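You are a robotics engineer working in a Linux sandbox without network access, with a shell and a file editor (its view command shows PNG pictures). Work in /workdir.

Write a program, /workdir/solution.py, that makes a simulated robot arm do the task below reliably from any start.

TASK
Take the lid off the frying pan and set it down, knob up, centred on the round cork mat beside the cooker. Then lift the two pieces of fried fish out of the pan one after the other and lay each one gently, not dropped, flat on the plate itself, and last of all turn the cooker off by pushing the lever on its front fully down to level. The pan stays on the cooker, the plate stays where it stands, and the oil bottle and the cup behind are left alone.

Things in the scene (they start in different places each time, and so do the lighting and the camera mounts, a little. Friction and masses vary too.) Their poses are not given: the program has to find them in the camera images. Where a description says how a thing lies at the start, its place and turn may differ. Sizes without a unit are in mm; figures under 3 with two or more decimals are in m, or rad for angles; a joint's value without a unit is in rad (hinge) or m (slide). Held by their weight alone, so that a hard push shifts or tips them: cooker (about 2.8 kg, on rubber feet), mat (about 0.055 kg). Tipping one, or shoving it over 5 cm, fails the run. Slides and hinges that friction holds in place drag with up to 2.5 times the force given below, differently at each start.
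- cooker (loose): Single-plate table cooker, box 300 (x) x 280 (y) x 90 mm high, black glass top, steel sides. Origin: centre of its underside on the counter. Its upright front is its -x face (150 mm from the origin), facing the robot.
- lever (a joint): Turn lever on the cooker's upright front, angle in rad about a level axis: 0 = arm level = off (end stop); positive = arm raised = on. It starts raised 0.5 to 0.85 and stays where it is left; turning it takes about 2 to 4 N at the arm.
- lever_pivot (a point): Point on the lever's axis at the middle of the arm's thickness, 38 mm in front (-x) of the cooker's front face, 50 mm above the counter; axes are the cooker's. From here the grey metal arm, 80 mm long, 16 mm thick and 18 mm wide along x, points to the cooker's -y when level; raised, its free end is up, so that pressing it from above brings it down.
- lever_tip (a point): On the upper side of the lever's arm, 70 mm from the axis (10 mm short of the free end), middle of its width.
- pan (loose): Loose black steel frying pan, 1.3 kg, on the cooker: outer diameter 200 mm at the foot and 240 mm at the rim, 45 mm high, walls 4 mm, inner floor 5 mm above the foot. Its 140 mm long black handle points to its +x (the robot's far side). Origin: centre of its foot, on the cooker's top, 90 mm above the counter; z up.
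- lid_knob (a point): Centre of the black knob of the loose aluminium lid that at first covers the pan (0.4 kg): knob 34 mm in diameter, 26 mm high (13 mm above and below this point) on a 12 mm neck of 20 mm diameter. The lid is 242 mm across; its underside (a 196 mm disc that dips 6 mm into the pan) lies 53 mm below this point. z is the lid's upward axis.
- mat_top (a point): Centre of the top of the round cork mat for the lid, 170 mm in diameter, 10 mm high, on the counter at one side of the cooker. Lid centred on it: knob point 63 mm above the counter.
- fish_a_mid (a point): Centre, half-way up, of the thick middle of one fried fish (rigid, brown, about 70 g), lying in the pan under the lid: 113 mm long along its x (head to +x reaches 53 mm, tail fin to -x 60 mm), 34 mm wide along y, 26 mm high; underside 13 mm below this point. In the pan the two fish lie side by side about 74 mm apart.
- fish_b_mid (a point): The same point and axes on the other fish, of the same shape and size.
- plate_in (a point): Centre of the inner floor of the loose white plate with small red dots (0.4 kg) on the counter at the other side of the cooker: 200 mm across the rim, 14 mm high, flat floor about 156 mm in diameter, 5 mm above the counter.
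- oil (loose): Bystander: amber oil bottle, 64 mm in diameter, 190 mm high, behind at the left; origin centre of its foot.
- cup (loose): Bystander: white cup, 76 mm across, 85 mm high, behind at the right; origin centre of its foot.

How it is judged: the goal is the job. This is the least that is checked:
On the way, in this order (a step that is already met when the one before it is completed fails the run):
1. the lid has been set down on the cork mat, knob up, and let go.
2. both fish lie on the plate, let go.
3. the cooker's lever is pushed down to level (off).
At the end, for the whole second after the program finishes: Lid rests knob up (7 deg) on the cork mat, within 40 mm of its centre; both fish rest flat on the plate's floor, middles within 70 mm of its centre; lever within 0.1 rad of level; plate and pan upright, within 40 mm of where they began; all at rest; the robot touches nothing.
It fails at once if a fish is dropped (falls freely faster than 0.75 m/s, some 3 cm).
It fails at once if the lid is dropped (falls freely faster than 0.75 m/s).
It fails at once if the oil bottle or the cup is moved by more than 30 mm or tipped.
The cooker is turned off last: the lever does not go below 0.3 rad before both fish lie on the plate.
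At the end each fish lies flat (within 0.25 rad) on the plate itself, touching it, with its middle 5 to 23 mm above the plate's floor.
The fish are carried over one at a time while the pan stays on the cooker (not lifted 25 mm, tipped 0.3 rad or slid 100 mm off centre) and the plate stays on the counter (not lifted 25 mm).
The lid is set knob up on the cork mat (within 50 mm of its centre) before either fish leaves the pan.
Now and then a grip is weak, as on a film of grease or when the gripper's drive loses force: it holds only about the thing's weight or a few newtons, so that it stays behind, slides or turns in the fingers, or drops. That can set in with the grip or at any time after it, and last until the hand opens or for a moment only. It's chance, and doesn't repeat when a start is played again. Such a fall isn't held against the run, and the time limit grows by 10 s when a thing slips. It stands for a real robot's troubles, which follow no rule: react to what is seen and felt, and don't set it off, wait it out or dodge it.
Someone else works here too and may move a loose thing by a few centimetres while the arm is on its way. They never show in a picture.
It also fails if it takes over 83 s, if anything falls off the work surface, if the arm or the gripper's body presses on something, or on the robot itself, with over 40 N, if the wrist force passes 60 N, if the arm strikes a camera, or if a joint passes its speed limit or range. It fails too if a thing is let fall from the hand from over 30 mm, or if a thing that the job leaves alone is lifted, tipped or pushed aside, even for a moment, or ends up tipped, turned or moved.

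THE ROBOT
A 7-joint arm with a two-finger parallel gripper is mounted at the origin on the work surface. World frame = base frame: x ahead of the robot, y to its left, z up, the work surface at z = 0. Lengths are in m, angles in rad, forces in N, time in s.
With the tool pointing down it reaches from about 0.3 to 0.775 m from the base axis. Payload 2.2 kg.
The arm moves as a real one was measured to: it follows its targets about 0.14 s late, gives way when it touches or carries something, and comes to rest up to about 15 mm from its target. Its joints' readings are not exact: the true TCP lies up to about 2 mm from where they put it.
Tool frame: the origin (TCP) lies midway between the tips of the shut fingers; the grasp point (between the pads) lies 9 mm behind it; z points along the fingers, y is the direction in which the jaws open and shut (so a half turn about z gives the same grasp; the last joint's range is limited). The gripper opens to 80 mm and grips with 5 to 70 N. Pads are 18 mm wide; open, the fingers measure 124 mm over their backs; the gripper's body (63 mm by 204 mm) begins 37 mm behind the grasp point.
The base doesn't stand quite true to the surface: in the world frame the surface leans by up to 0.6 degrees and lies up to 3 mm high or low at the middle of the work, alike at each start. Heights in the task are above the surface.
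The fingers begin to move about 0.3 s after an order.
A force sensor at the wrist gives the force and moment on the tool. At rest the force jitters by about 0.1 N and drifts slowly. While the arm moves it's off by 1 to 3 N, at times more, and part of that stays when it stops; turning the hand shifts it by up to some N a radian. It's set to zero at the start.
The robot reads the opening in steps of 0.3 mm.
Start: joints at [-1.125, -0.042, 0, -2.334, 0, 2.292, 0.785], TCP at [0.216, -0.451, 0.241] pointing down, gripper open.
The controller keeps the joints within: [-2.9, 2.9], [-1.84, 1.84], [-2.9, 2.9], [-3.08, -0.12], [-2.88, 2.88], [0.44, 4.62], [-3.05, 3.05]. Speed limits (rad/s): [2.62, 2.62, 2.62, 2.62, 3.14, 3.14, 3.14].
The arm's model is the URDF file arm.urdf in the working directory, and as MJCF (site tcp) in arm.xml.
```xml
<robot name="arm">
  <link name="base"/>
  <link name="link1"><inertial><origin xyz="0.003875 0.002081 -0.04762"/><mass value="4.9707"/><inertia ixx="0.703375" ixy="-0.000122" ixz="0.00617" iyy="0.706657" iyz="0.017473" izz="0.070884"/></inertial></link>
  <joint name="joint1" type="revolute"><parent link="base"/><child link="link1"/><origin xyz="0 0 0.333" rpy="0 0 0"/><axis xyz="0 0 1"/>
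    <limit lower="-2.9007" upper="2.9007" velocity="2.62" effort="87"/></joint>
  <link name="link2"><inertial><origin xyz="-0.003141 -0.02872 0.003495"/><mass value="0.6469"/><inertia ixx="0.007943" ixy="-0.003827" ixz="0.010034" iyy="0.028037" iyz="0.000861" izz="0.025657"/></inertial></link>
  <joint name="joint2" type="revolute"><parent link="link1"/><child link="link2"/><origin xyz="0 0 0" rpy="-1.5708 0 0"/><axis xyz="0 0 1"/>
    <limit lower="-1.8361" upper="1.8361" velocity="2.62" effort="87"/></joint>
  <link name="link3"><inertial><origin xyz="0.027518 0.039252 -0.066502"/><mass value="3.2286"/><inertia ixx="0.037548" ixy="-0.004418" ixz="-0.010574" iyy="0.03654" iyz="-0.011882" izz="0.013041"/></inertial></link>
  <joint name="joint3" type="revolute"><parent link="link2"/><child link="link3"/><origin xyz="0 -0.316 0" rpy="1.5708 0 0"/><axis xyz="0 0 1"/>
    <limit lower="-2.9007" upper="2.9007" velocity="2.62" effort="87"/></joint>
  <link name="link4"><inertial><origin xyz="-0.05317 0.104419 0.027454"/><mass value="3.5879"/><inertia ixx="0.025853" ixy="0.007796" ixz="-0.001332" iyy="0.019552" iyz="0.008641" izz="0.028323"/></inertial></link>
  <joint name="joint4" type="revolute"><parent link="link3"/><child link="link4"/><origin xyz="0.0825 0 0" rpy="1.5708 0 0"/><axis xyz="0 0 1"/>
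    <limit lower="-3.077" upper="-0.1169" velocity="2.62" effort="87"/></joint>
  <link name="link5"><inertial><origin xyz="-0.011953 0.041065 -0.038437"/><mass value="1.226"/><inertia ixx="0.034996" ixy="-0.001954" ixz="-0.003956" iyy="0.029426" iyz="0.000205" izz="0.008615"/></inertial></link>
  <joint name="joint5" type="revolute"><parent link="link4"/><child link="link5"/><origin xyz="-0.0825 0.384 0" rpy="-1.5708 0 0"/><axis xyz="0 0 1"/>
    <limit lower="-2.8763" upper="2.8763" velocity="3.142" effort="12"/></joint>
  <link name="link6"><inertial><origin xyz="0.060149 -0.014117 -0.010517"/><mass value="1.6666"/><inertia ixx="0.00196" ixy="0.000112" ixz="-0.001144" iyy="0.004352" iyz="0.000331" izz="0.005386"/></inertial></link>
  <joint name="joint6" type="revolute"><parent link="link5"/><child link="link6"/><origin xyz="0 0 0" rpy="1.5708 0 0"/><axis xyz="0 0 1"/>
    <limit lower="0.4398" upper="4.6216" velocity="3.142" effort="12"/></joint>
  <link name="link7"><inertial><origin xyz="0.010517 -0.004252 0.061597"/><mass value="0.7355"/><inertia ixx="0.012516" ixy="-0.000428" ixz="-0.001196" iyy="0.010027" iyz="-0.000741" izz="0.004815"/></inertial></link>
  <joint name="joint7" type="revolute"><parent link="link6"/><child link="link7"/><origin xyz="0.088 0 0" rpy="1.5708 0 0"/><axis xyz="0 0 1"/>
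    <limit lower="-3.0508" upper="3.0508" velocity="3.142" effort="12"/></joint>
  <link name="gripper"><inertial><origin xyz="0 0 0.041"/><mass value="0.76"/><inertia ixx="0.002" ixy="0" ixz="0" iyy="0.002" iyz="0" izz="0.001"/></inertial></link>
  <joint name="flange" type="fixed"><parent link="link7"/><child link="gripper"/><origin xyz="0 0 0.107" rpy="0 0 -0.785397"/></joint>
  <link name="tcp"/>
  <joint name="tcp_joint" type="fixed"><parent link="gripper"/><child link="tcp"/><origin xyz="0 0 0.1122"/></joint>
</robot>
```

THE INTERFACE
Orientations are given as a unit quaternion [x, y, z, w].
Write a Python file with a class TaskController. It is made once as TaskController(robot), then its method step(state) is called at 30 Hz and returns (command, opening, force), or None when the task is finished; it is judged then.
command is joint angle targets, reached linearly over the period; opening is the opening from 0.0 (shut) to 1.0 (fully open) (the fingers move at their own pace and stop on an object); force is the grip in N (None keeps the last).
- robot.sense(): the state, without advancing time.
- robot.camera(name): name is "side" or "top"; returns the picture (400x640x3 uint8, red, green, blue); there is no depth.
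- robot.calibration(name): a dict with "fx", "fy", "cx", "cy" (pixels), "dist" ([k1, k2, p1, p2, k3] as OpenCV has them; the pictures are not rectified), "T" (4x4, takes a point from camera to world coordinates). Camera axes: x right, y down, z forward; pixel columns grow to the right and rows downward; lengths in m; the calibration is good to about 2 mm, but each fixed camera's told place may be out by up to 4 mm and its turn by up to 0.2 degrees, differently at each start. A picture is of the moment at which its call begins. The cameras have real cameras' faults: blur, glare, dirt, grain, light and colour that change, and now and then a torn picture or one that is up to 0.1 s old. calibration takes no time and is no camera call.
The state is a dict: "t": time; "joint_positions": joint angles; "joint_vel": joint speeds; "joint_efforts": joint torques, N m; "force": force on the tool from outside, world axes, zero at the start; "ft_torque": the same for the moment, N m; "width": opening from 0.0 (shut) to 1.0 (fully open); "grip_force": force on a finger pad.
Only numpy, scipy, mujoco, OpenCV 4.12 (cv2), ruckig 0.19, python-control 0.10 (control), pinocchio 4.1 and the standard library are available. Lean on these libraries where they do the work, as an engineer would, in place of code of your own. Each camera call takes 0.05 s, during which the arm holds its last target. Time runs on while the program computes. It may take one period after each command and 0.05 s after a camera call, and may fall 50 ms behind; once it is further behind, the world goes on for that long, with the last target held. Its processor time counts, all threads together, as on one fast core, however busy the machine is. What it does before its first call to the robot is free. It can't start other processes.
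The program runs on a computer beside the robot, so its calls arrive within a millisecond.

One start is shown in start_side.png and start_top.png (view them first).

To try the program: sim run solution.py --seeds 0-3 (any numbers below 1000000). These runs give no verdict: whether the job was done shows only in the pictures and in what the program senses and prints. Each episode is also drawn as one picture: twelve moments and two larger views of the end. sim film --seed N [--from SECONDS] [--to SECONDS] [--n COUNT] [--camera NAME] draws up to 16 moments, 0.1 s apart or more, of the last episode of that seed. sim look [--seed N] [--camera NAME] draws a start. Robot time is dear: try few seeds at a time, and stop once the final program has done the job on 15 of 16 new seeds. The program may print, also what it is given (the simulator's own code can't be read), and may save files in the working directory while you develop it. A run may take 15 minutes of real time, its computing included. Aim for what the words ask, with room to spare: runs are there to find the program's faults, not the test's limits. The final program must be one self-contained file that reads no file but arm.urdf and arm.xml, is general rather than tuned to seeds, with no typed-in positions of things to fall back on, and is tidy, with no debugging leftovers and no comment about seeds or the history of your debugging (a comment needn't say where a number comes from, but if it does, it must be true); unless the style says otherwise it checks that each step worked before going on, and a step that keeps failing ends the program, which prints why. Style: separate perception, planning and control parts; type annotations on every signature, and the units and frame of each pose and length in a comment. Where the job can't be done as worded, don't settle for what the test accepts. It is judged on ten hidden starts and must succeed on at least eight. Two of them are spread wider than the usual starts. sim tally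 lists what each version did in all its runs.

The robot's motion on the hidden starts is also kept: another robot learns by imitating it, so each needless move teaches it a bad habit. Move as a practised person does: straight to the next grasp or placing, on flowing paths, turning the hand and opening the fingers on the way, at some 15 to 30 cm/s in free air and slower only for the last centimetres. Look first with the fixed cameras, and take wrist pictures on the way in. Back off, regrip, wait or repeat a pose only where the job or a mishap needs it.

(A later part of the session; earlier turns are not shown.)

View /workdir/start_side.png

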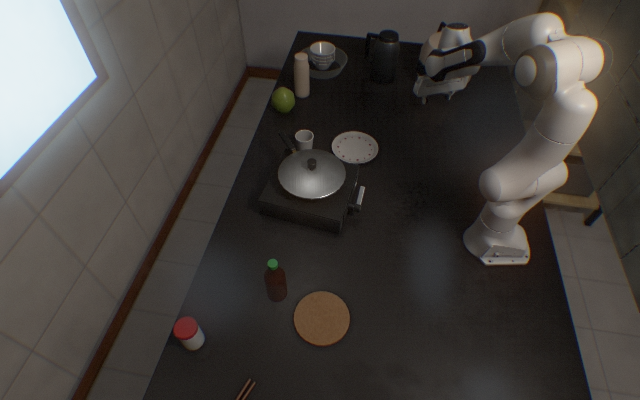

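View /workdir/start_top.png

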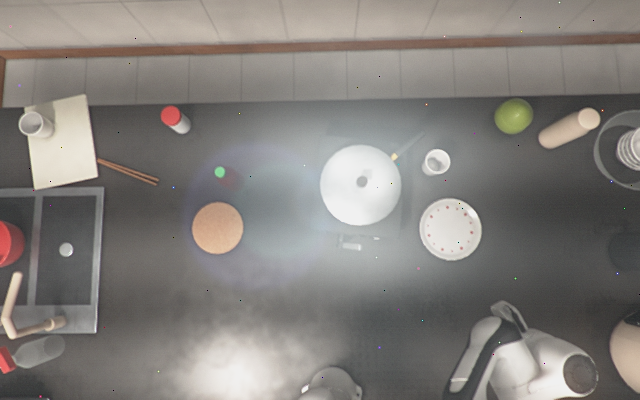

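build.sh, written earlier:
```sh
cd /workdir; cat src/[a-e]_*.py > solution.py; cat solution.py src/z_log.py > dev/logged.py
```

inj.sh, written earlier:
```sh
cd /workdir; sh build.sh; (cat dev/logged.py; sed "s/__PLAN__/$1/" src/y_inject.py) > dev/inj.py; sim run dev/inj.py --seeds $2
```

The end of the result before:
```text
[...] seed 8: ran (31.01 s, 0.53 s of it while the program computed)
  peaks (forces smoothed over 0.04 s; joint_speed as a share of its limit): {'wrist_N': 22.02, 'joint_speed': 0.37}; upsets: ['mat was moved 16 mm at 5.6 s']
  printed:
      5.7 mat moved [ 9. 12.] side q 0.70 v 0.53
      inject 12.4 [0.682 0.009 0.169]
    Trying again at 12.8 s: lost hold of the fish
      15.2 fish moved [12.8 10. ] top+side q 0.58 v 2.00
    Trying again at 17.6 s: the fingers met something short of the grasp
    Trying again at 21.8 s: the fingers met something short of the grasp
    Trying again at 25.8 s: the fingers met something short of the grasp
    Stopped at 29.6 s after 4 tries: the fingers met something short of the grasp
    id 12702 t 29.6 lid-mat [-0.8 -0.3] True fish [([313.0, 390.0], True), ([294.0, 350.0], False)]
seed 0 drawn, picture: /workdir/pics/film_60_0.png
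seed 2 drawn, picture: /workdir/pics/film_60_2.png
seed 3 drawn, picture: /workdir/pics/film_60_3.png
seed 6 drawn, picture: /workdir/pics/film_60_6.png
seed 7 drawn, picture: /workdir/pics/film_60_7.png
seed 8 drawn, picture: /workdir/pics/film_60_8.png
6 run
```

```bash
cd /workdir; cat > dev/weak.py <<'E'
import glob,pickle,os,numpy as np
for f in sorted(glob.glob('data/run*.pkl'),key=os.path.getmtime):
    try: L=pickle.load(open(f,'rb'))['log']
    except: continue
    w=[(round(s['t'],2),round(s['grip_force'],1)) for i,(s,c,*_) in enumerate(L) if i>8 and c and c[1]==0 and .3<s['width']<.46 and abs(s['width']-L[i-3][0]['width'])<.01 and s['grip_force']<.6*c[2]]
    print(f,len(w),w[:3],w[-1:])
E
python dev/weak.py; cat > dev/fin.py <<'E'
import sys,cv2,numpy as np;from ld import load
exec(open('solution.py').read());rows=[[],[]]
for a in sys.argv[1:]:
    n,T=a.split(':');R=load(n);pan=[e for e in R['ev'] if e[1]=='pan'][-1][4]
    for j,cam in enumerate(CAMERAS):
        ps=sorted((p for p in R['pics'] if p[1]==cam),key=lambda p:abs(p[0]-float(T)))[:2];im=np.mean([p[2] for p in ps],0).astype('u1')
        u=Camera(cam,R['cal'][cam]).project(pan[None,None,:3])[0,0].astype(int)-65
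        rows[j].append(cv2.resize(im[u[1]:u[1]+130,u[0]:u[0]+130,::-1],None,fx=3.8,fy=3.8,interpolation=cv2.INTER_CUBIC))
cv2.imwrite('pics/z.png',np.vstack([np.hstack(r) for r in rows]))
E
python dev/fin.py 84342:20.5 74975:16.5 78685:23.8 12702:15.3; python dev/pl.py 74975 9 19 | grep -v plate
```

View /workdir/pics/z.png

View /workdir/pics/id.png

```text
data/run23661.pkl 0 [] []
data/run47648.pkl 0 [] []
data/run36958.pkl 0 [] []
data/run85906.pkl 0 [] []
data/run6818.pkl 0 [] []
data/run3398.pkl 0 [] []
data/run8229.pkl 0 [] []
data/run76954.pkl 0 [] []
data/run85094.pkl 0 [] []
data/run75901.pkl 0 [] []
data/run70678.pkl 0 [] []
data/run74655.pkl 0 [] []
data/run78872.pkl 0 [] []
data/run4962.pkl 6 [(10.44, 9.3), (10.47, 7.7), (10.51, 7.4)] [(10.61, 7.3)]
data/run74975.pkl 8 [(9.78, 8.4), (9.82, 3.6), (9.85, 2.9)] [(10.02, 2.7)]
data/run78685.pkl 0 [] []
data/run84342.pkl 0 [] []
data/run77138.pkl 0 [] []
data/run12702.pkl 0 [] []
gaps [(0.0, 0.53), (6.6, 0.33), (10.9, 0.47), (12.9, 0.44), (14.6, 0.43), (16.6, 0.47), (18.2, 0.38), (20.1, 0.48), (21.9, 0.49), (23.9, 0.47)]
10.9 pan top+side [ 0.5 -2.2  0. ] [ 0.618 -0.035  0.095  0.     0.     0.   ] q 0.71 v 0.93
10.9 fish top+side [1.5 3.8 0. ] [ 0.645 -0.003  0.108  2.655  0.     0.   ] q 0.67 v 1.07
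10.9 fish top+side [-174.3 -162.2    0. ] [ 0.416 -0.219  0.016  0.396  0.     0.   ] q 0.20 v 2.00
10.9 fish top+side [130.   31.5   0. ] [ 0.721 -0.025  0.108  1.691  0.     0.   ] q 0.30 v 1.83
12.9 pan top+side [ 0.2 -2.2  0. ] [ 0.617 -0.035  0.095  0.     0.     0.   ] q 0.75 v 2.00
12.9 fish top+side [0.2 1.  0. ] [ 0.644 -0.006  0.108  2.603  0.     0.   ] q 0.72 v 2.00
12.9 fish top+side [-134.5   24.5    0. ] [ 0.456 -0.032  0.016  1.571  0.     0.   ] q 0.33 v 2.00
12.9 fish top+side [15.5 14.5  0. ] [ 0.606 -0.042  0.108  2.311  0.     0.   ] q 0.75 v 2.00
13.6 fish top [-0.2 -0.5  0. ] [ 0.606 -0.043  0.108  2.281  0.     0.   ] q 0.75 v 1.00
13.8 fish side [ 1.  -0.3  0. ] [ 0.607 -0.043  0.108  2.349  0.     0.   ] q 0.75 v 1.00
14.1 fish side [ 1.8 -0.5  0. ] [ 0.608 -0.043  0.108  2.371  0.     0.   ] q 0.75 v 1.00
14.3 fish side [-0.5  0.   0. ] [ 0.606 -0.042  0.108  2.281  0.     0.   ] q 0.73 v 0.67
14.6 pan top+side [ 0.2 -3.7  0. ] [ 0.617 -0.037  0.095  0.     0.     0.   ] q 0.71 v 0.82
14.6 fish top+side [-152.2  -33.8    0. ] [ 0.454 -0.076  0.016  1.436  0.     0.   ] q 0.30 v 1.37
14.6 fish top+side [112.8   5.7   0. ] [ 0.719 -0.037  0.108  1.638  0.     0.   ] q 0.40 v 1.07
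16.6 pan top+side [ 0.5 -2.3  0. ] [ 0.618 -0.035  0.095  0.     0.     0.   ] q 0.75 v 1.97
16.6 fish top+side [3.8 0.3 0. ] [ 0.647 -0.006  0.108  2.573  0.     0.   ] q 0.75 v 2.00
16.6 fish top+side [-151.    11.5    0. ] [ 0.455 -0.031  0.016  1.571  0.     0.   ] q 0.33 v 1.93
16.6 fish top+side [0. 0. 0.] [ 0.606 -0.042  0.108  2.311  0.     0.   ] q 0.75 v 2.00
17.2 fish top [-0.5 -0.5  0. ] [ 0.606 -0.043  0.108  2.304  0.     0.   ] q 0.74 v 1.00
17.5 fish side [1.5 0.  0. ] [ 0.608 -0.042  0.108  2.364  0.     0.   ] q 0.76 v 1.00
17.7 fish side [1.2 0.3 0. ] [ 0.607 -0.042  0.108  2.364  0.     0.   ] q 0.75 v 1.00
18.0 fish side [ 0.8 -0.3  0. ] [ 0.607 -0.043  0.108  2.311  0.     0.   ] q 0.74 v 0.67
18.2 pan top+side [ 0.7 -4.7  0. ] [ 0.618 -0.038  0.095  0.     0.     0.   ] q 0.71 v 0.80
18.2 fish top+side [-153.5  -31.2    0. ] [ 0.453 -0.074  0.016  1.466  0.     0.   ] q 0.36 v 1.37
18.2 fish top+side [113.5  -1.    0. ] [ 0.72  -0.043  0.108  1.616  0.     0.   ] q 0.43 v 1.10
```

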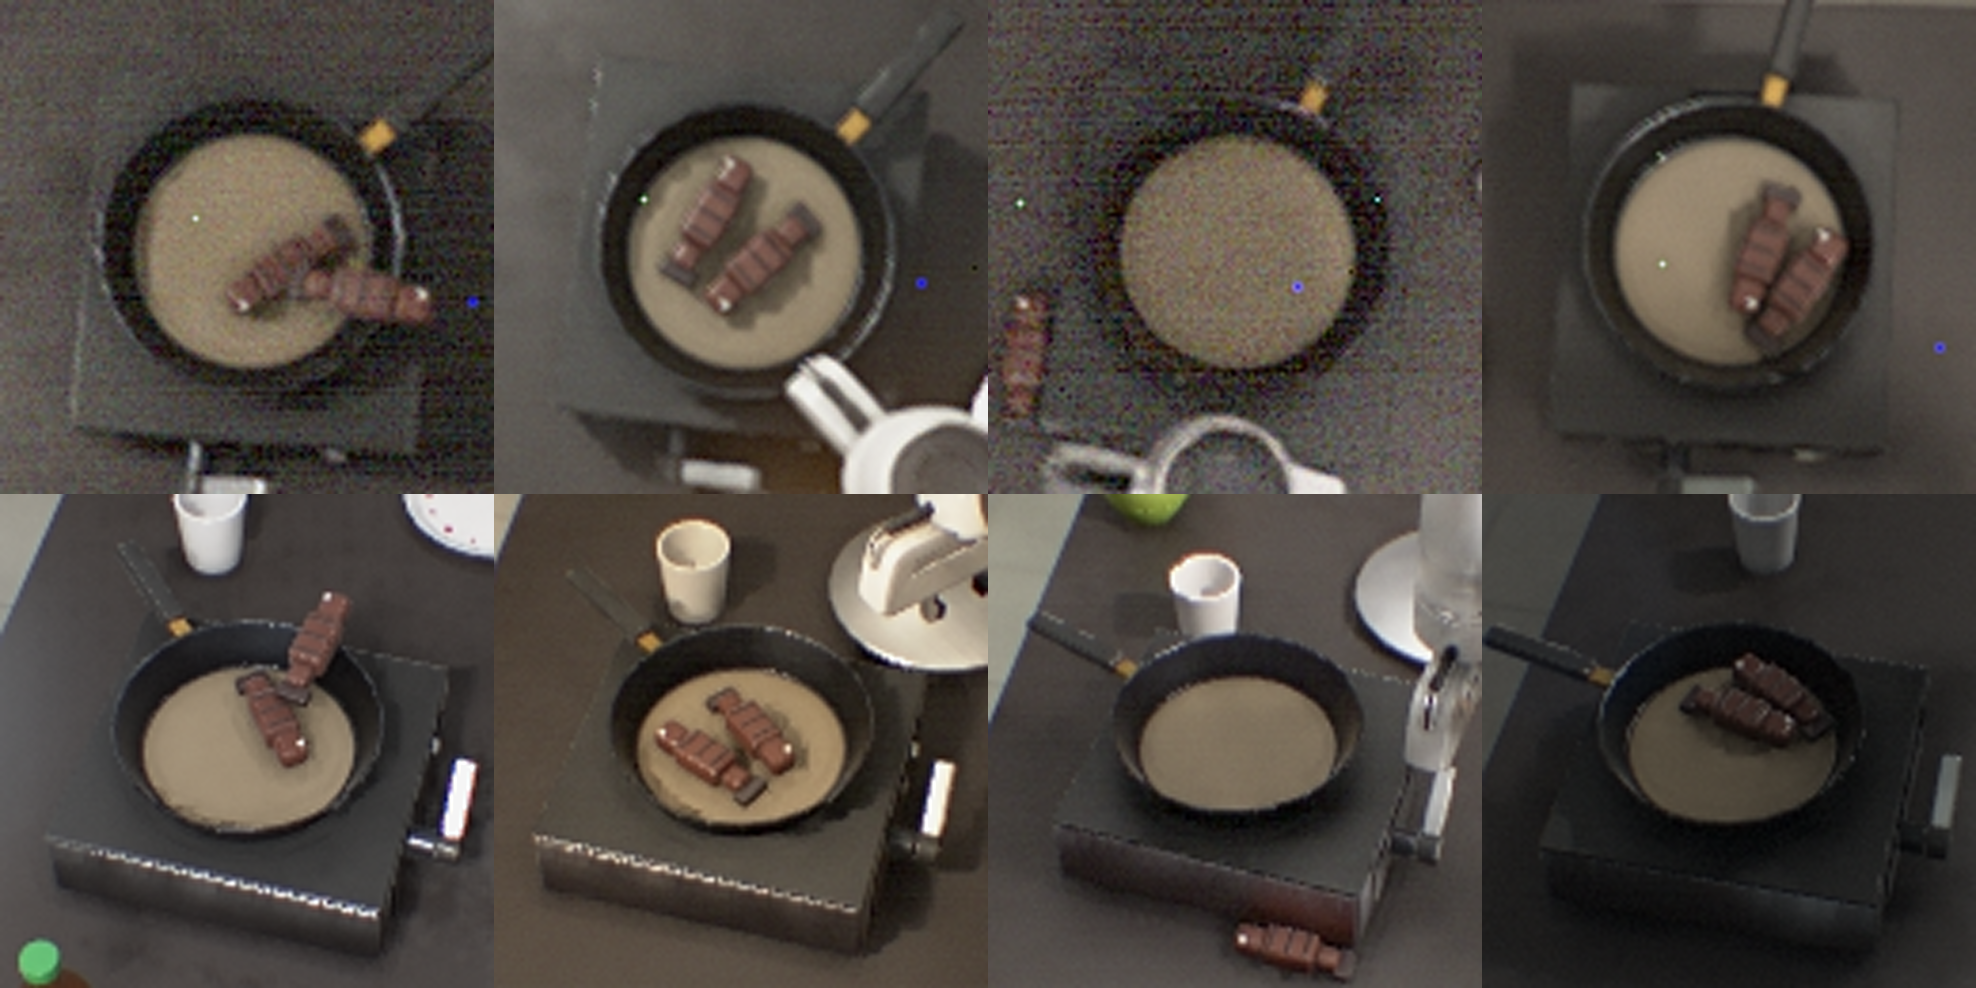

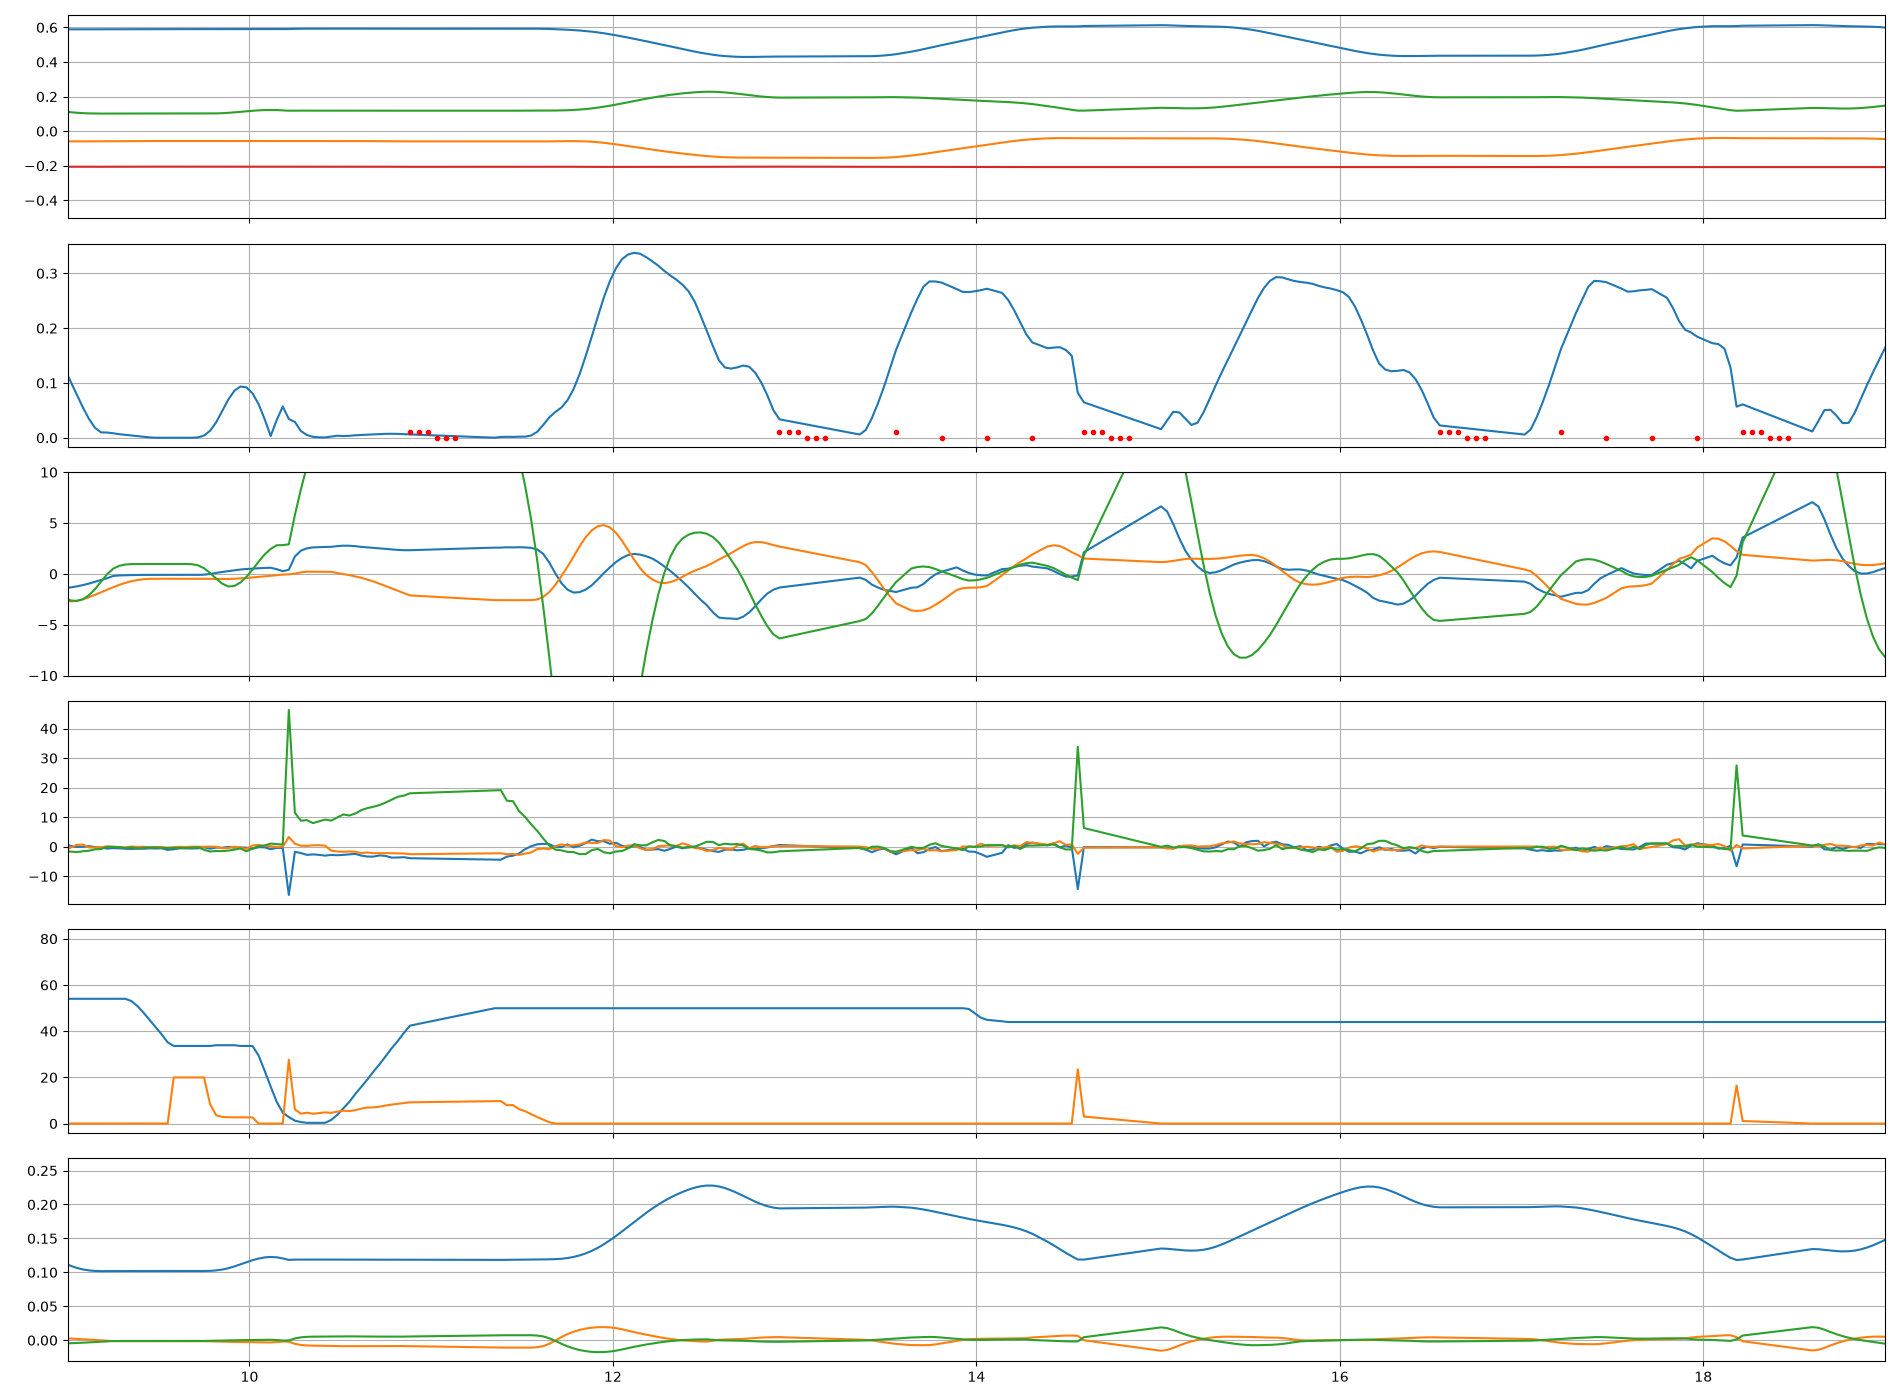

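```bash
cd /workdir; PYTHONPATH=dev python - <<'E'
from ed import Ed
e=Ed('b_perception.py')
e.between('    @property\n    def beyond_doubt','def match(','''    def beyond_doubt(self, expected: Array) -> bool:
        """Whether it is clear in both cameras, or in one and about where it was expected (m, world)."""
        return self.quality >= 0.64 and self.in_view >= (0.7 if level_distance(self.pose, expected) < 0.03 else 1.5)


''')
e.rep('def find_fish_in_pan(','''def find_fallen_fish(views: Sequence[View], scene: Scene, centre: Array, reach: float, taken: Sequence[Array]) -> Sighting:
    """As find_fish, but the fish may also be propped up on a rim or on the other fish."""
    lying = find_fish(views, scene, centre, reach, taken)
    if lying.in_view < 1.5:
        return lying
    turns = [(lying.pose[3] + yaw, pitch, 0.0) for yaw in (-0.3, 0.0, 0.3) for pitch in (-0.4, 0.0, 0.4)]
    starts = [search(views, FISH, lying.pose[:3] + lift * UP, (0.045, 0.045), turns) for lift in (0.015, 0.03, 0.045)]
    fits = [fit(views, FISH, start.pose, (0.002, 0.002, 0.003, 0.06, 0.1, 0)) for start in starts]
    propped = [sighting for sighting in fits if sighting.quality > lying.quality + 0.04 and sighting.in_view > 1.5
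               and sighting.pose[2] > lying.pose[2] + 0.008 and away_from(taken, 0.015)(sighting.pose)]
    return max(propped, key=lambda sighting: sighting.quality, default=lying)


def find_fish_in_pan(''')
e.save()

e=Ed('c_planning.py')
e.rep('PUSH_OPENING = 0.025  # m\n','')
e.rep('''end_speed: float,
               moving_in: bool) -> Array:
    """Rows of pose and speed (m/s): up, across in a low arc, and down along the tool axis.
''','''end_speed: float | None,
               moving_in: bool) -> Array:
    """Rows of pose and speed (m/s): up, across in a low arc and, given an end speed, down along the tool axis.
''')
e.rep('axis = rotation_of(goal)[:, 2]\n    above','axis = rotation_of(goal)[:, 2] if end_speed else np.zeros(3)\n    above')
e.rep('LIFT_SPEED, end_speed]','LIFT_SPEED, end_speed or LIFT_SPEED]')
e.between('def knob_grasp','def lid_placing','''def square_to(thing: Array, rise: float, yaw: float) -> Array:
    """Hand pose at a yaw (rad), `rise` (m) along the upward axis of a thing with this pose and pointing down it."""
    axis = rotation_of(thing)[:, 2]
    pitch = np.arctan2(axis @ heading(yaw), axis[2])
    roll = -np.arcsin(axis @ heading(yaw + np.pi / 2))
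    return make_pose(thing[:3] + rise * axis, yaw, pitch, roll)


def knob_grasp(lid: Array, yaw: float) -> Array:
    """Hand pose, at a yaw (rad), that takes the knob of a lid with this pose."""
    return square_to(lid, KNOB_RISE - PAD_RISE, yaw)


''')
e.between('def next_fish','def served(','''def fish_grasp(scene: Scene, fish: Array, near_yaw: float) -> Array:
    """Hand pose that takes a fish with this pose across its middle, with a yaw near `near_yaw` (rad)."""
    grasp = square_to(fish, FISH_GRASP_RISE - FISH_HEIGHT / 2, reachable_yaw(fish[3], fish, near_yaw))
    finger_paths = fish[:3] + np.outer((-0.04, -0.02, 0.02, 0.04), heading(fish[3] + np.pi / 2))
    if np.abs(level_distance(finger_paths, scene.plate.pose) - PLATE_RADIUS).min() < 0.012:
        grasp[2] = max(grasp[2], PLATE_TOP + 0.001)  # over the plate's rim
    return grasp


def fish_opening(scene: Scene, fish: Thing) -> float:
    """Opening (m) that leaves the fingers about as much room to the fish as to what lies beside it."""
    reach = fish_obstacle(scene.other_fish(fish).pose).distance(fish.pose[:3])
    if scene.ground(fish.pose) == PAN_FLOOR:
        reach = min(reach, PAN_FLOOR_RADIUS + 0.004 - level_distance(fish.pose, scene.pan.pose))
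    return float(np.clip(reach + 0.003, 0.048, 0.066))


def obstacles_round(scene: Scene, fish: Thing) -> list[Obstacle]:
    """All that stands in the way of a hand at a fish, save the plate, and the pan if it lies in it."""
    return [obstacle for obstacle in obstacles_in(scene, fish)
            if obstacle.top > PLATE_TOP and not (obstacle.top == PAN_TOP and scene.ground(fish.pose) == PAN_FLOOR)]


def grasp_room(scene: Scene, fish: Thing, pose: Array) -> float:
    """Gap (m) round the open hand if it were to take a fish at a pose."""
    return float(room_at(fish_grasp(scene, pose, pose[3])[None], hand_parts(0.05), obstacles_round(scene, fish))[0])


def fish_drag(scene: Scene, fish: Thing, on_edge: bool, near_yaw: float) -> tuple[Array, Array] | None:
    """Hand poses before and after the shortest drag, with shut fingers on a fish's back, that leaves it free to take.

    One that stands on its narrow side is pressed at its leading edge and drawn sideways, to tip it over.
    """
    floor, obstacles = scene.ground(fish.pose), obstacles_round(scene, fish)
    dish = {PAN_FLOOR: (scene.pan, PAN_FLOOR_RADIUS), PLATE_FLOOR: (scene.plate, PLATE_FLOOR_RADIUS)}.get(float(floor))
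    back = np.r_[fish.pose[:2], fish.pose[2] - FISH_HEIGHT / 2 + (FISH_WIDTH if on_edge else FISH_HEIGHT)]
    bearings = fish.pose[3] + np.pi / 4 * np.array([2, -2] if on_edge else [2, -2, 1, -1, 3, -3, 0, 4])
    for distance, bearing, lean in itertools.product(np.arange(0.03, 0.16, 0.02), bearings, (0.0, 0.5)):
        way, yaw = heading(bearing), reachable_yaw(bearing, fish.pose, near_yaw)
        start = make_pose(back + 0.012 * on_edge * way, yaw, lean * (heading(yaw) @ way))
        shift = np.r_[distance * way, 0, 0, 0]
        spines = spine(fish.pose) + np.linspace(0.5, 1.0, 3)[:, None, None] * shift[:3]
        if ((scene.ground(spines[-1]) == floor).all()
                and (dish is None or level_distance(spines[-1], dish[0].pose).max() < dish[1] - 0.01)
                and all(obstacle.distance(spines).min() > 0.012 for obstacle in obstacles if obstacle.top > floor + 0.002)
                and room_at(np.linspace(start, start + shift, 5), hand_parts(0.0), obstacles).min() > -0.002
                and grasp_room(scene, fish, fish.pose + shift) > 0.012):
            return start, start + shift
    return None


def next_fish(scene: Scene, waiting: Sequence[Thing], hand: Array) -> Thing:
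    """The fish to take first: one propped up, then one within the fingers' reach, then the one nearer the hand's pose."""
    def order(fish: Thing) -> tuple[bool, bool, bool, float]:
        hemmed_in = grasp_room(scene, fish, fish.pose) < 0
        return (fish.pose[2] < scene.ground(fish.pose) + FISH_HEIGHT / 2 + 0.005, hemmed_in,
                hemmed_in and fish_drag(scene, fish, False, hand[3]) is None, level_distance(fish.pose, hand))

    return min(waiting, key=order)


''')
e.between('    spine = fish.pose[:3] +','def fish_placing','''    if fish.pose[2] > PLATE_FLOOR + 0.02 or level_distance(spine(fish.pose), scene.plate.pose).max() > PLATE_FLOOR_RADIUS:
        return False
    other = scene.other_fish(fish)
    if scene.ground(other.pose) == PLATE_FLOOR:
        return bool(fish_obstacle(other.pose).distance(spine(fish.pose)).min() > 0.004)
    return bool(abs((fish.pose - scene.plate.pose)[:3] @ heading(fish.pose[3] + np.pi / 2)) > 0.018)


''')
e.rep('def fish_obstacle(','''def spine(fish: Array) -> Array:
    """Points (m, world) along the body of a fish with this pose."""
    return fish[:3] + np.outer(np.linspace(-0.05, 0.05, 5), heading(fish[3]))


def fish_obstacle(''')
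e.rep('if not any(served(scene, other) for other in scene.fish if other is not fish):','if not served(scene, scene.other_fish(fish)):')
e.save()
Ed('b_perception.py').rep('    def ground(self','''    def other_fish(self, fish: Thing) -> Thing:
        return next(other for other in self.fish if other is not fish)

    def ground(self''').save()

e=Ed('e_task.py')
e.rep('next_fish(scene, waiting, self.arm.tcp)','next_fish(scene, waiting, self.arm.reference.lead)')
e.rep('lambda: lookout, LIFT_SPEED)','lambda: lookout, None)')
e.rep('end_speed: float, target','end_speed: float | None, target')
e.rep('sighting.beyond_doubt:','sighting.beyond_doubt(thing.pose):')
e.rep('return find_fish(views','return find_fallen_fish(views')
e.rep('''            if self.held and arm.grip_is_weak and level_distance(arm.reference.lead, start) < 0.04:
                yield from self.put_back(start)
''','''            if may_regrip and arm.grip_is_weak and np.linalg.norm(arm.tcp - start) < 0.008:
                yield from self.regrip(start_pose)
                may_regrip, next_glance = False, arm.time + 0.6
                set_out(False)
''')
e.rep('start, usual = arm.tcp, arm.usual_lift()','start, start_pose, usual = arm.tcp, arm.reference.lead, arm.usual_lift()')
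e.rep('        under_way = False\n','        under_way, may_regrip = False, self.held is not None\n')
e.between('    def put_back','    def settle','''    def regrip(self, grasp: Array) -> Steps:
        """The grip has gone weak with the load barely lifted: open the fingers and close them again at a hand pose."""
        arm, thing, load = self.arm, self.held, self.arm.load
        print(f"Gripping again at {arm.time:.1f} s: the grip went weak")
        arm.stop_on_contact()
        arm.follow(np.r_[grasp, TOUCH_SPEED][None])
        arm.opening, arm.load = self.held_width + 0.01, 0.0
        yield from self.let_go(thing.pose)
        yield from self.settle()
        yield from self.close_on(thing, arm.grip)
        arm.load = load

''')
e.between('        arm.brake()\n','    def pick(','''        usual, halt = arm.usual_lift(), arm.reference.lead.copy()
        halt[2] = max(halt[2], arm.tcp[2] + 0.01)
        arm.follow(np.r_[halt, FREE_SPEED][None])
        if self.held:
            self.held.pose = make_pose([*arm.tcp[:2], self.scene.ground(arm.tcp) + FISH_HEIGHT / 2], self.held.pose[3])
            self.held.confirmed = False
            self.fallen.add(self.held)
            self.held, arm.load = None, 0.0
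            arm.opening = min(max(self.held_width + 0.012, 0.05), FULL_OPENING)
        ordered = arm.time
        yield
        while not arm.resting or (arm.width < arm.opening - 0.008 and arm.time < ordered + 1.5):
            yield
            if arm.reference.pose[2] < halt[2] - 0.012 or not self.feel(usual, BUMP_FORCE):
                continue

''')
e.rep('''            if arm.reference.pose[2] < halt[2] - 0.012 or not self.feel(usual, BUMP_FORCE):
                continue
''','''            self.feel(usual, JAM_FORCE)
''')
e.between('    def push_fish','    def move_fish','''    def drag_fish(self, fish: Thing) -> Steps:
        """Draw a fish that is hemmed in, or stands on its narrow side, to where it lies flat and free."""
        arm = self.arm
        drag = fish_drag(self.scene, fish, fish in self.on_edge, arm.reference.lead[3])
        fish.confirmed = False
        if drag is None:
            raise Mishap("a fish lies where the hand can neither take nor drag it")
        start, end = drag
        if not (yield from self.touch_down(lambda: start, opening=0.0)):
            raise Mishap("the fingers did not meet the back of a fish")
        arm.follow(np.r_[end[:2], arm.tcp[2] - 0.005, end[3:], REACH_SPEED][None])
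        arm.touching = True
        yield from self.settle()
        self.on_edge.discard(fish)
        fish.pose = fish.pose + end - start
        yield from self.stand_aside(fish.pose)
        yield from self.find_fish_again(fish)

''')
e.between('    def place(self','    def let_go','''    def touch_down(self, goal: Callable[[], Array], support: Thing | None = None, opening: float | None = None) -> Steps:
        """Travel to the hand pose goal() and on, slowly, until something is felt. True if that was near the goal."""
        arm = self.arm
        free = yield from self.travel(lambda: goal() + np.r_[0.011 * UP, 0, 0, 0], 0.12, support, opening=opening)
        end, usual = goal(), arm.usual_lift()
        if free:
            arm.follow(np.r_[end - np.r_[0.012 * UP, 0, 0, 0], TOUCH_SPEED][None])
        while free and not arm.resting:
            yield
            free = not self.feel(usual, SET_DOWN_FORCE if arm.tcp[2] < end[2] + 0.006 else BUMP_FORCE)
        return not free and level_distance(arm.tcp, end) < 0.015 and arm.tcp[2] < end[2] + 0.045

    def place(self, placing: Callable[[], Array], support: Thing, opening: float) -> Steps:
        """Carry the held thing to a support, lower it until it rests, and order the fingers to an opening (m)."""
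        for _ in range(TRIES):
            if (yield from self.touch_down(placing, support)):
                self.arm.load, self.arm.opening = 0.0, opening
                yield
                return
            self.track(support, self.look())
        raise Mishap("the load does not come to rest where it should", final=True)

''')
e.between('        other = next(other for other in scene.fish if other is not fish)\n        if self.on_edge','        start_yaw =','''        other = scene.other_fish(fish)
        if fish in self.on_edge or grasp_room(scene, fish, fish.pose) < 0:
            yield from self.drag_fish(fish)
            if grasp_room(scene, fish, fish.pose) < 0:
                raise Mishap("a fish is still hemmed in")
''')
e.between('        self.on_edge[fish] =','            raise Mishap("a fish stands','''        if self.held_width < (FISH_WIDTH + FISH_HEIGHT) / 2:
            self.on_edge.add(fish)
''')
e.rep('self.on_edge: Counter[Thing] = Counter()  # how often in a row each fish was felt to stand on its narrow side','self.on_edge: set[Thing] = set()  # fish that were felt to stand on their narrow side')
e.rep('''                if mishaps[str(mishap)] == TRIES:
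                    print(f"Stopped at {self.arm.time:.1f} s after {TRIES} tries: {mishap}")''','''                if mishap.final or mishaps[str(mishap)] == TRIES:
                    print(f"Stopped at {self.arm.time:.1f} s after {TRIES} tries: {mishap}")''')
e.save()
Ed('a_head.py').rep('''the message says why."""
''','''the message says why. It is final if the step has had all its tries."""

    def __init__(self, reason: str, final: bool = False) -> None:
        super().__init__(reason)
        self.final = final
''').save()
Ed('d_control.py').between('    def brake','    def stop_on_contact','').save()
E
sh build.sh; cat > dev/t_rec.py <<'E'
from ld import load
import time
exec(open('solution.py').read());np.set_printoptions(precision=3,suppress=True,linewidth=200);K=Kinematics()
for n,T in((84342,20.5),(74975,16.6),(78685,23.8),(12702,15.3)):
    R=load(n);C={c:Camera(c,R['cal'][c]) for c in CAMERAS}
    S=survey([View(C[c],np.median([p[2] for p in R['pics'][:6] if p[1]==c],0).astype('u1'),[]) for c in CAMERAS]);S.lid.pose=make_pose([*S.mat.pose[:2],.018])
    V=[]
    for c in CAMERAS:
        ps=sorted((p for p in R['pics'] if p[1]==c),key=lambda p:abs(p[0]-T))[:3];V.append(View(C[c],np.median([p[2] for p in ps],0).astype('u1'),K.blockers(ps[0][3],.05,None)))
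    taken=[];t=time.time()
    for k in range(2):
        s=find_fallen_fish(V,S,S.pan.pose,.3 if k or n==78685 else .05,taken);taken.append(s.pose);print(n,s.pose,s.quality,s.in_view,time.time()-t)
    if n==78685: taken[1]=make_pose([*S.plate.pose[:2],.018])
    S.fish=[Thing(FISH,p) for p in taken]
    for f in S.fish: t=time.time();print('   room',grasp_room(S,f,f.pose),fish_drag(S,f,False,0),time.time()-t)
    print('   next',S.fish.index(next_fish(S,S.fish,make_pose([.5,0,.2]))))
E
python dev/t_rec.py
```

```text
84342 [0.627 0.01  0.108 2.146 0.    0.   ] 0.7047127485275269 2.0 0.20481061935424805
84342 [ 0.598 -0.061  0.145  1.331  0.088  0.   ] 0.7491422593593597 2.0 0.6011664867401123
   room -0.03673150528334619 None 0.08551502227783203
   room 0.3347876600865891 None 0.03892016410827637
   next 1
74975 [ 0.606 -0.042  0.108  2.311  0.     0.   ] 0.752726137638092 2.0 0.2155919075012207
74975 [ 0.647 -0.006  0.108  2.573  0.     0.   ] 0.7458716928958893 2.0 0.6401615142822266
   room -0.006464636496319969 (array([ 0.606, -0.042,  0.121,  0.741, -0.   ,  0.   ]), array([ 0.584, -0.063,  0.121,  0.741,  0.   ,  0.   ])) 0.0035889148712158203
   room -0.004329001088791586 None 0.05108833312988281
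   next 0
78685 [ 0.581  0.04   0.013 -0.12   0.     0.   ] 0.6441323459148407 2.0 0.5016562938690186
78685 [0.551 0.05  0.013 2.805 0.    0.   ] 0.4296623319387436 2.0 0.9165787696838379
   room -0.08513457009197833 (array([0.581, 0.04 , 0.026, 1.451, 0.5  , 0.   ]), array([0.594, 0.15 , 0.026, 1.451, 0.5  , 0.   ])) 0.07920598983764648
   room 0.18389829239155847 (array([0.433, 0.452, 0.031, 1.571, 0.   , 0.   ]), array([0.433, 0.482, 0.031, 1.571, 0.   , 0.   ])) 0.0039520263671875
   next 1
12702 [ 0.688 -0.024  0.108  2.798  0.     0.   ] 0.5778098106384277 2.0 0.1585087776184082
12702 [ 0.663 -0.065  0.108  2.513  0.     0.   ] 0.5376987755298615 2.0 0.5068840980529785
   room -0.01040506383051218 (array([ 0.688, -0.024,  0.121,  1.227,  0.   ,  0.   ]), array([0.698, 0.005, 0.121, 1.227, 0.   , 0.   ])) 0.007551908493041992
   room -0.011176286693321316 None 0.054039716720581055
   next 0
```

```bash
cd /workdir; sh inj.sh "{84342:[(2,1.08)],78685:[(3,1.05)],74975:[(2,.9)],12702:[(2,.95)]}" 2,3,6,8
```

```text
seed 2: ran (38.55 s, 1.2 s of it while the program computed)
  peaks (forces smoothed over 0.04 s; joint_speed as a share of its limit): {'wrist_N': 13.47, 'joint_speed': 0.41}; upsets: ['mat was moved 19 mm at 5.9 s']
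  printed:
      6.1 mat moved [17.  -9.2] side q 0.86 v 0.47
      inject 11.7 [0.658 0.014 0.169]
    Trying again at 12.1 s: lost hold of the fish
    lever True -0.0023186054276314524 9.55774412728697
    id 84342 t 37.1 lid-mat [-1. -0.] True fish [([-27.0, -16.0], True), ([21.0, 31.0], True)]
seed 3: ran (18.39 s, 1.54 s of it while the program computed)
  peaks (forces smoothed over 0.04 s; joint_speed as a share of its limit): {'wrist_N': 5.56, 'joint_speed': 0.44}; upsets: ['mat was moved 25 mm at 1.2 s']
  printed:
      4.5 mat moved [-12.7  22. ] top q 0.73 v 1.00
      inject 10.8 [ 0.587 -0.046  0.164]
    Trying again at 11.2 s: lost hold of the fish
    Trying again at 13.7 s: a fish lies where the hand can neither take nor drag it
    Trying again at 14.7 s: a fish lies where the hand can neither take nor drag it
    Trying again at 15.6 s: a fish lies where the hand can neither take nor drag it
    Stopped at 16.5 s after 4 tries: a fish lies where the hand can neither take nor drag it
    id 74975 t 16.5 lid-mat [-0.2  0.6] True fish [([158.0, -349.0], False), ([266.0, -425.0], True)]
seed 6: ran (40.37 s, 0.88 s of it while the program computed)
  peaks (forces smoothed over 0.04 s; joint_speed as a share of its limit): {'wrist_N': 12.99, 'joint_speed': 0.51}
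  printed:
      inject 19.2 [ 0.649 -0.061  0.168]
    Trying again at 19.7 s: lost hold of the fish
    lever True -0.003119233771141046 12.357979738766963
    id 78685 t 39.0 lid-mat [0.6 0.3] True fish [([17.0, 28.0], True), ([0.0, -38.0], True)]
seed 8: ran (45.97 s, 1.57 s of it while the program computed)
  peaks (forces smoothed over 0.04 s; joint_speed as a share of its limit): {'wrist_N': 13.03, 'joint_speed': 0.62}; upsets: ['mat was moved 16 mm at 5.8 s']
  printed:
      6.0 mat moved [ 9.  12.2] side q 0.69 v 0.52
      inject 12.7 [0.682 0.009 0.169]
    Trying again at 13.2 s: lost hold of the fish
      15.5 fish moved [12.  10.3] top+side q 0.57 v 2.00
    Trying again at 32.1 s: the fingers met something short of the grasp
    lever True -0.002360135518284519 10.641781513618348
    id 12702 t 44.6 lid-mat [-0.7 -0.4] True fish [([-11.0, -31.0], True), ([23.0, 32.0], True)]
seed 2 drawn, picture: /workdir/pics/film_64_2.png
seed 3 drawn, picture: /workdir/pics/film_64_3.png
seed 6 drawn, picture: /workdir/pics/film_64_6.png
seed 8 drawn, picture: /workdir/pics/film_64_8.png
4 run
```

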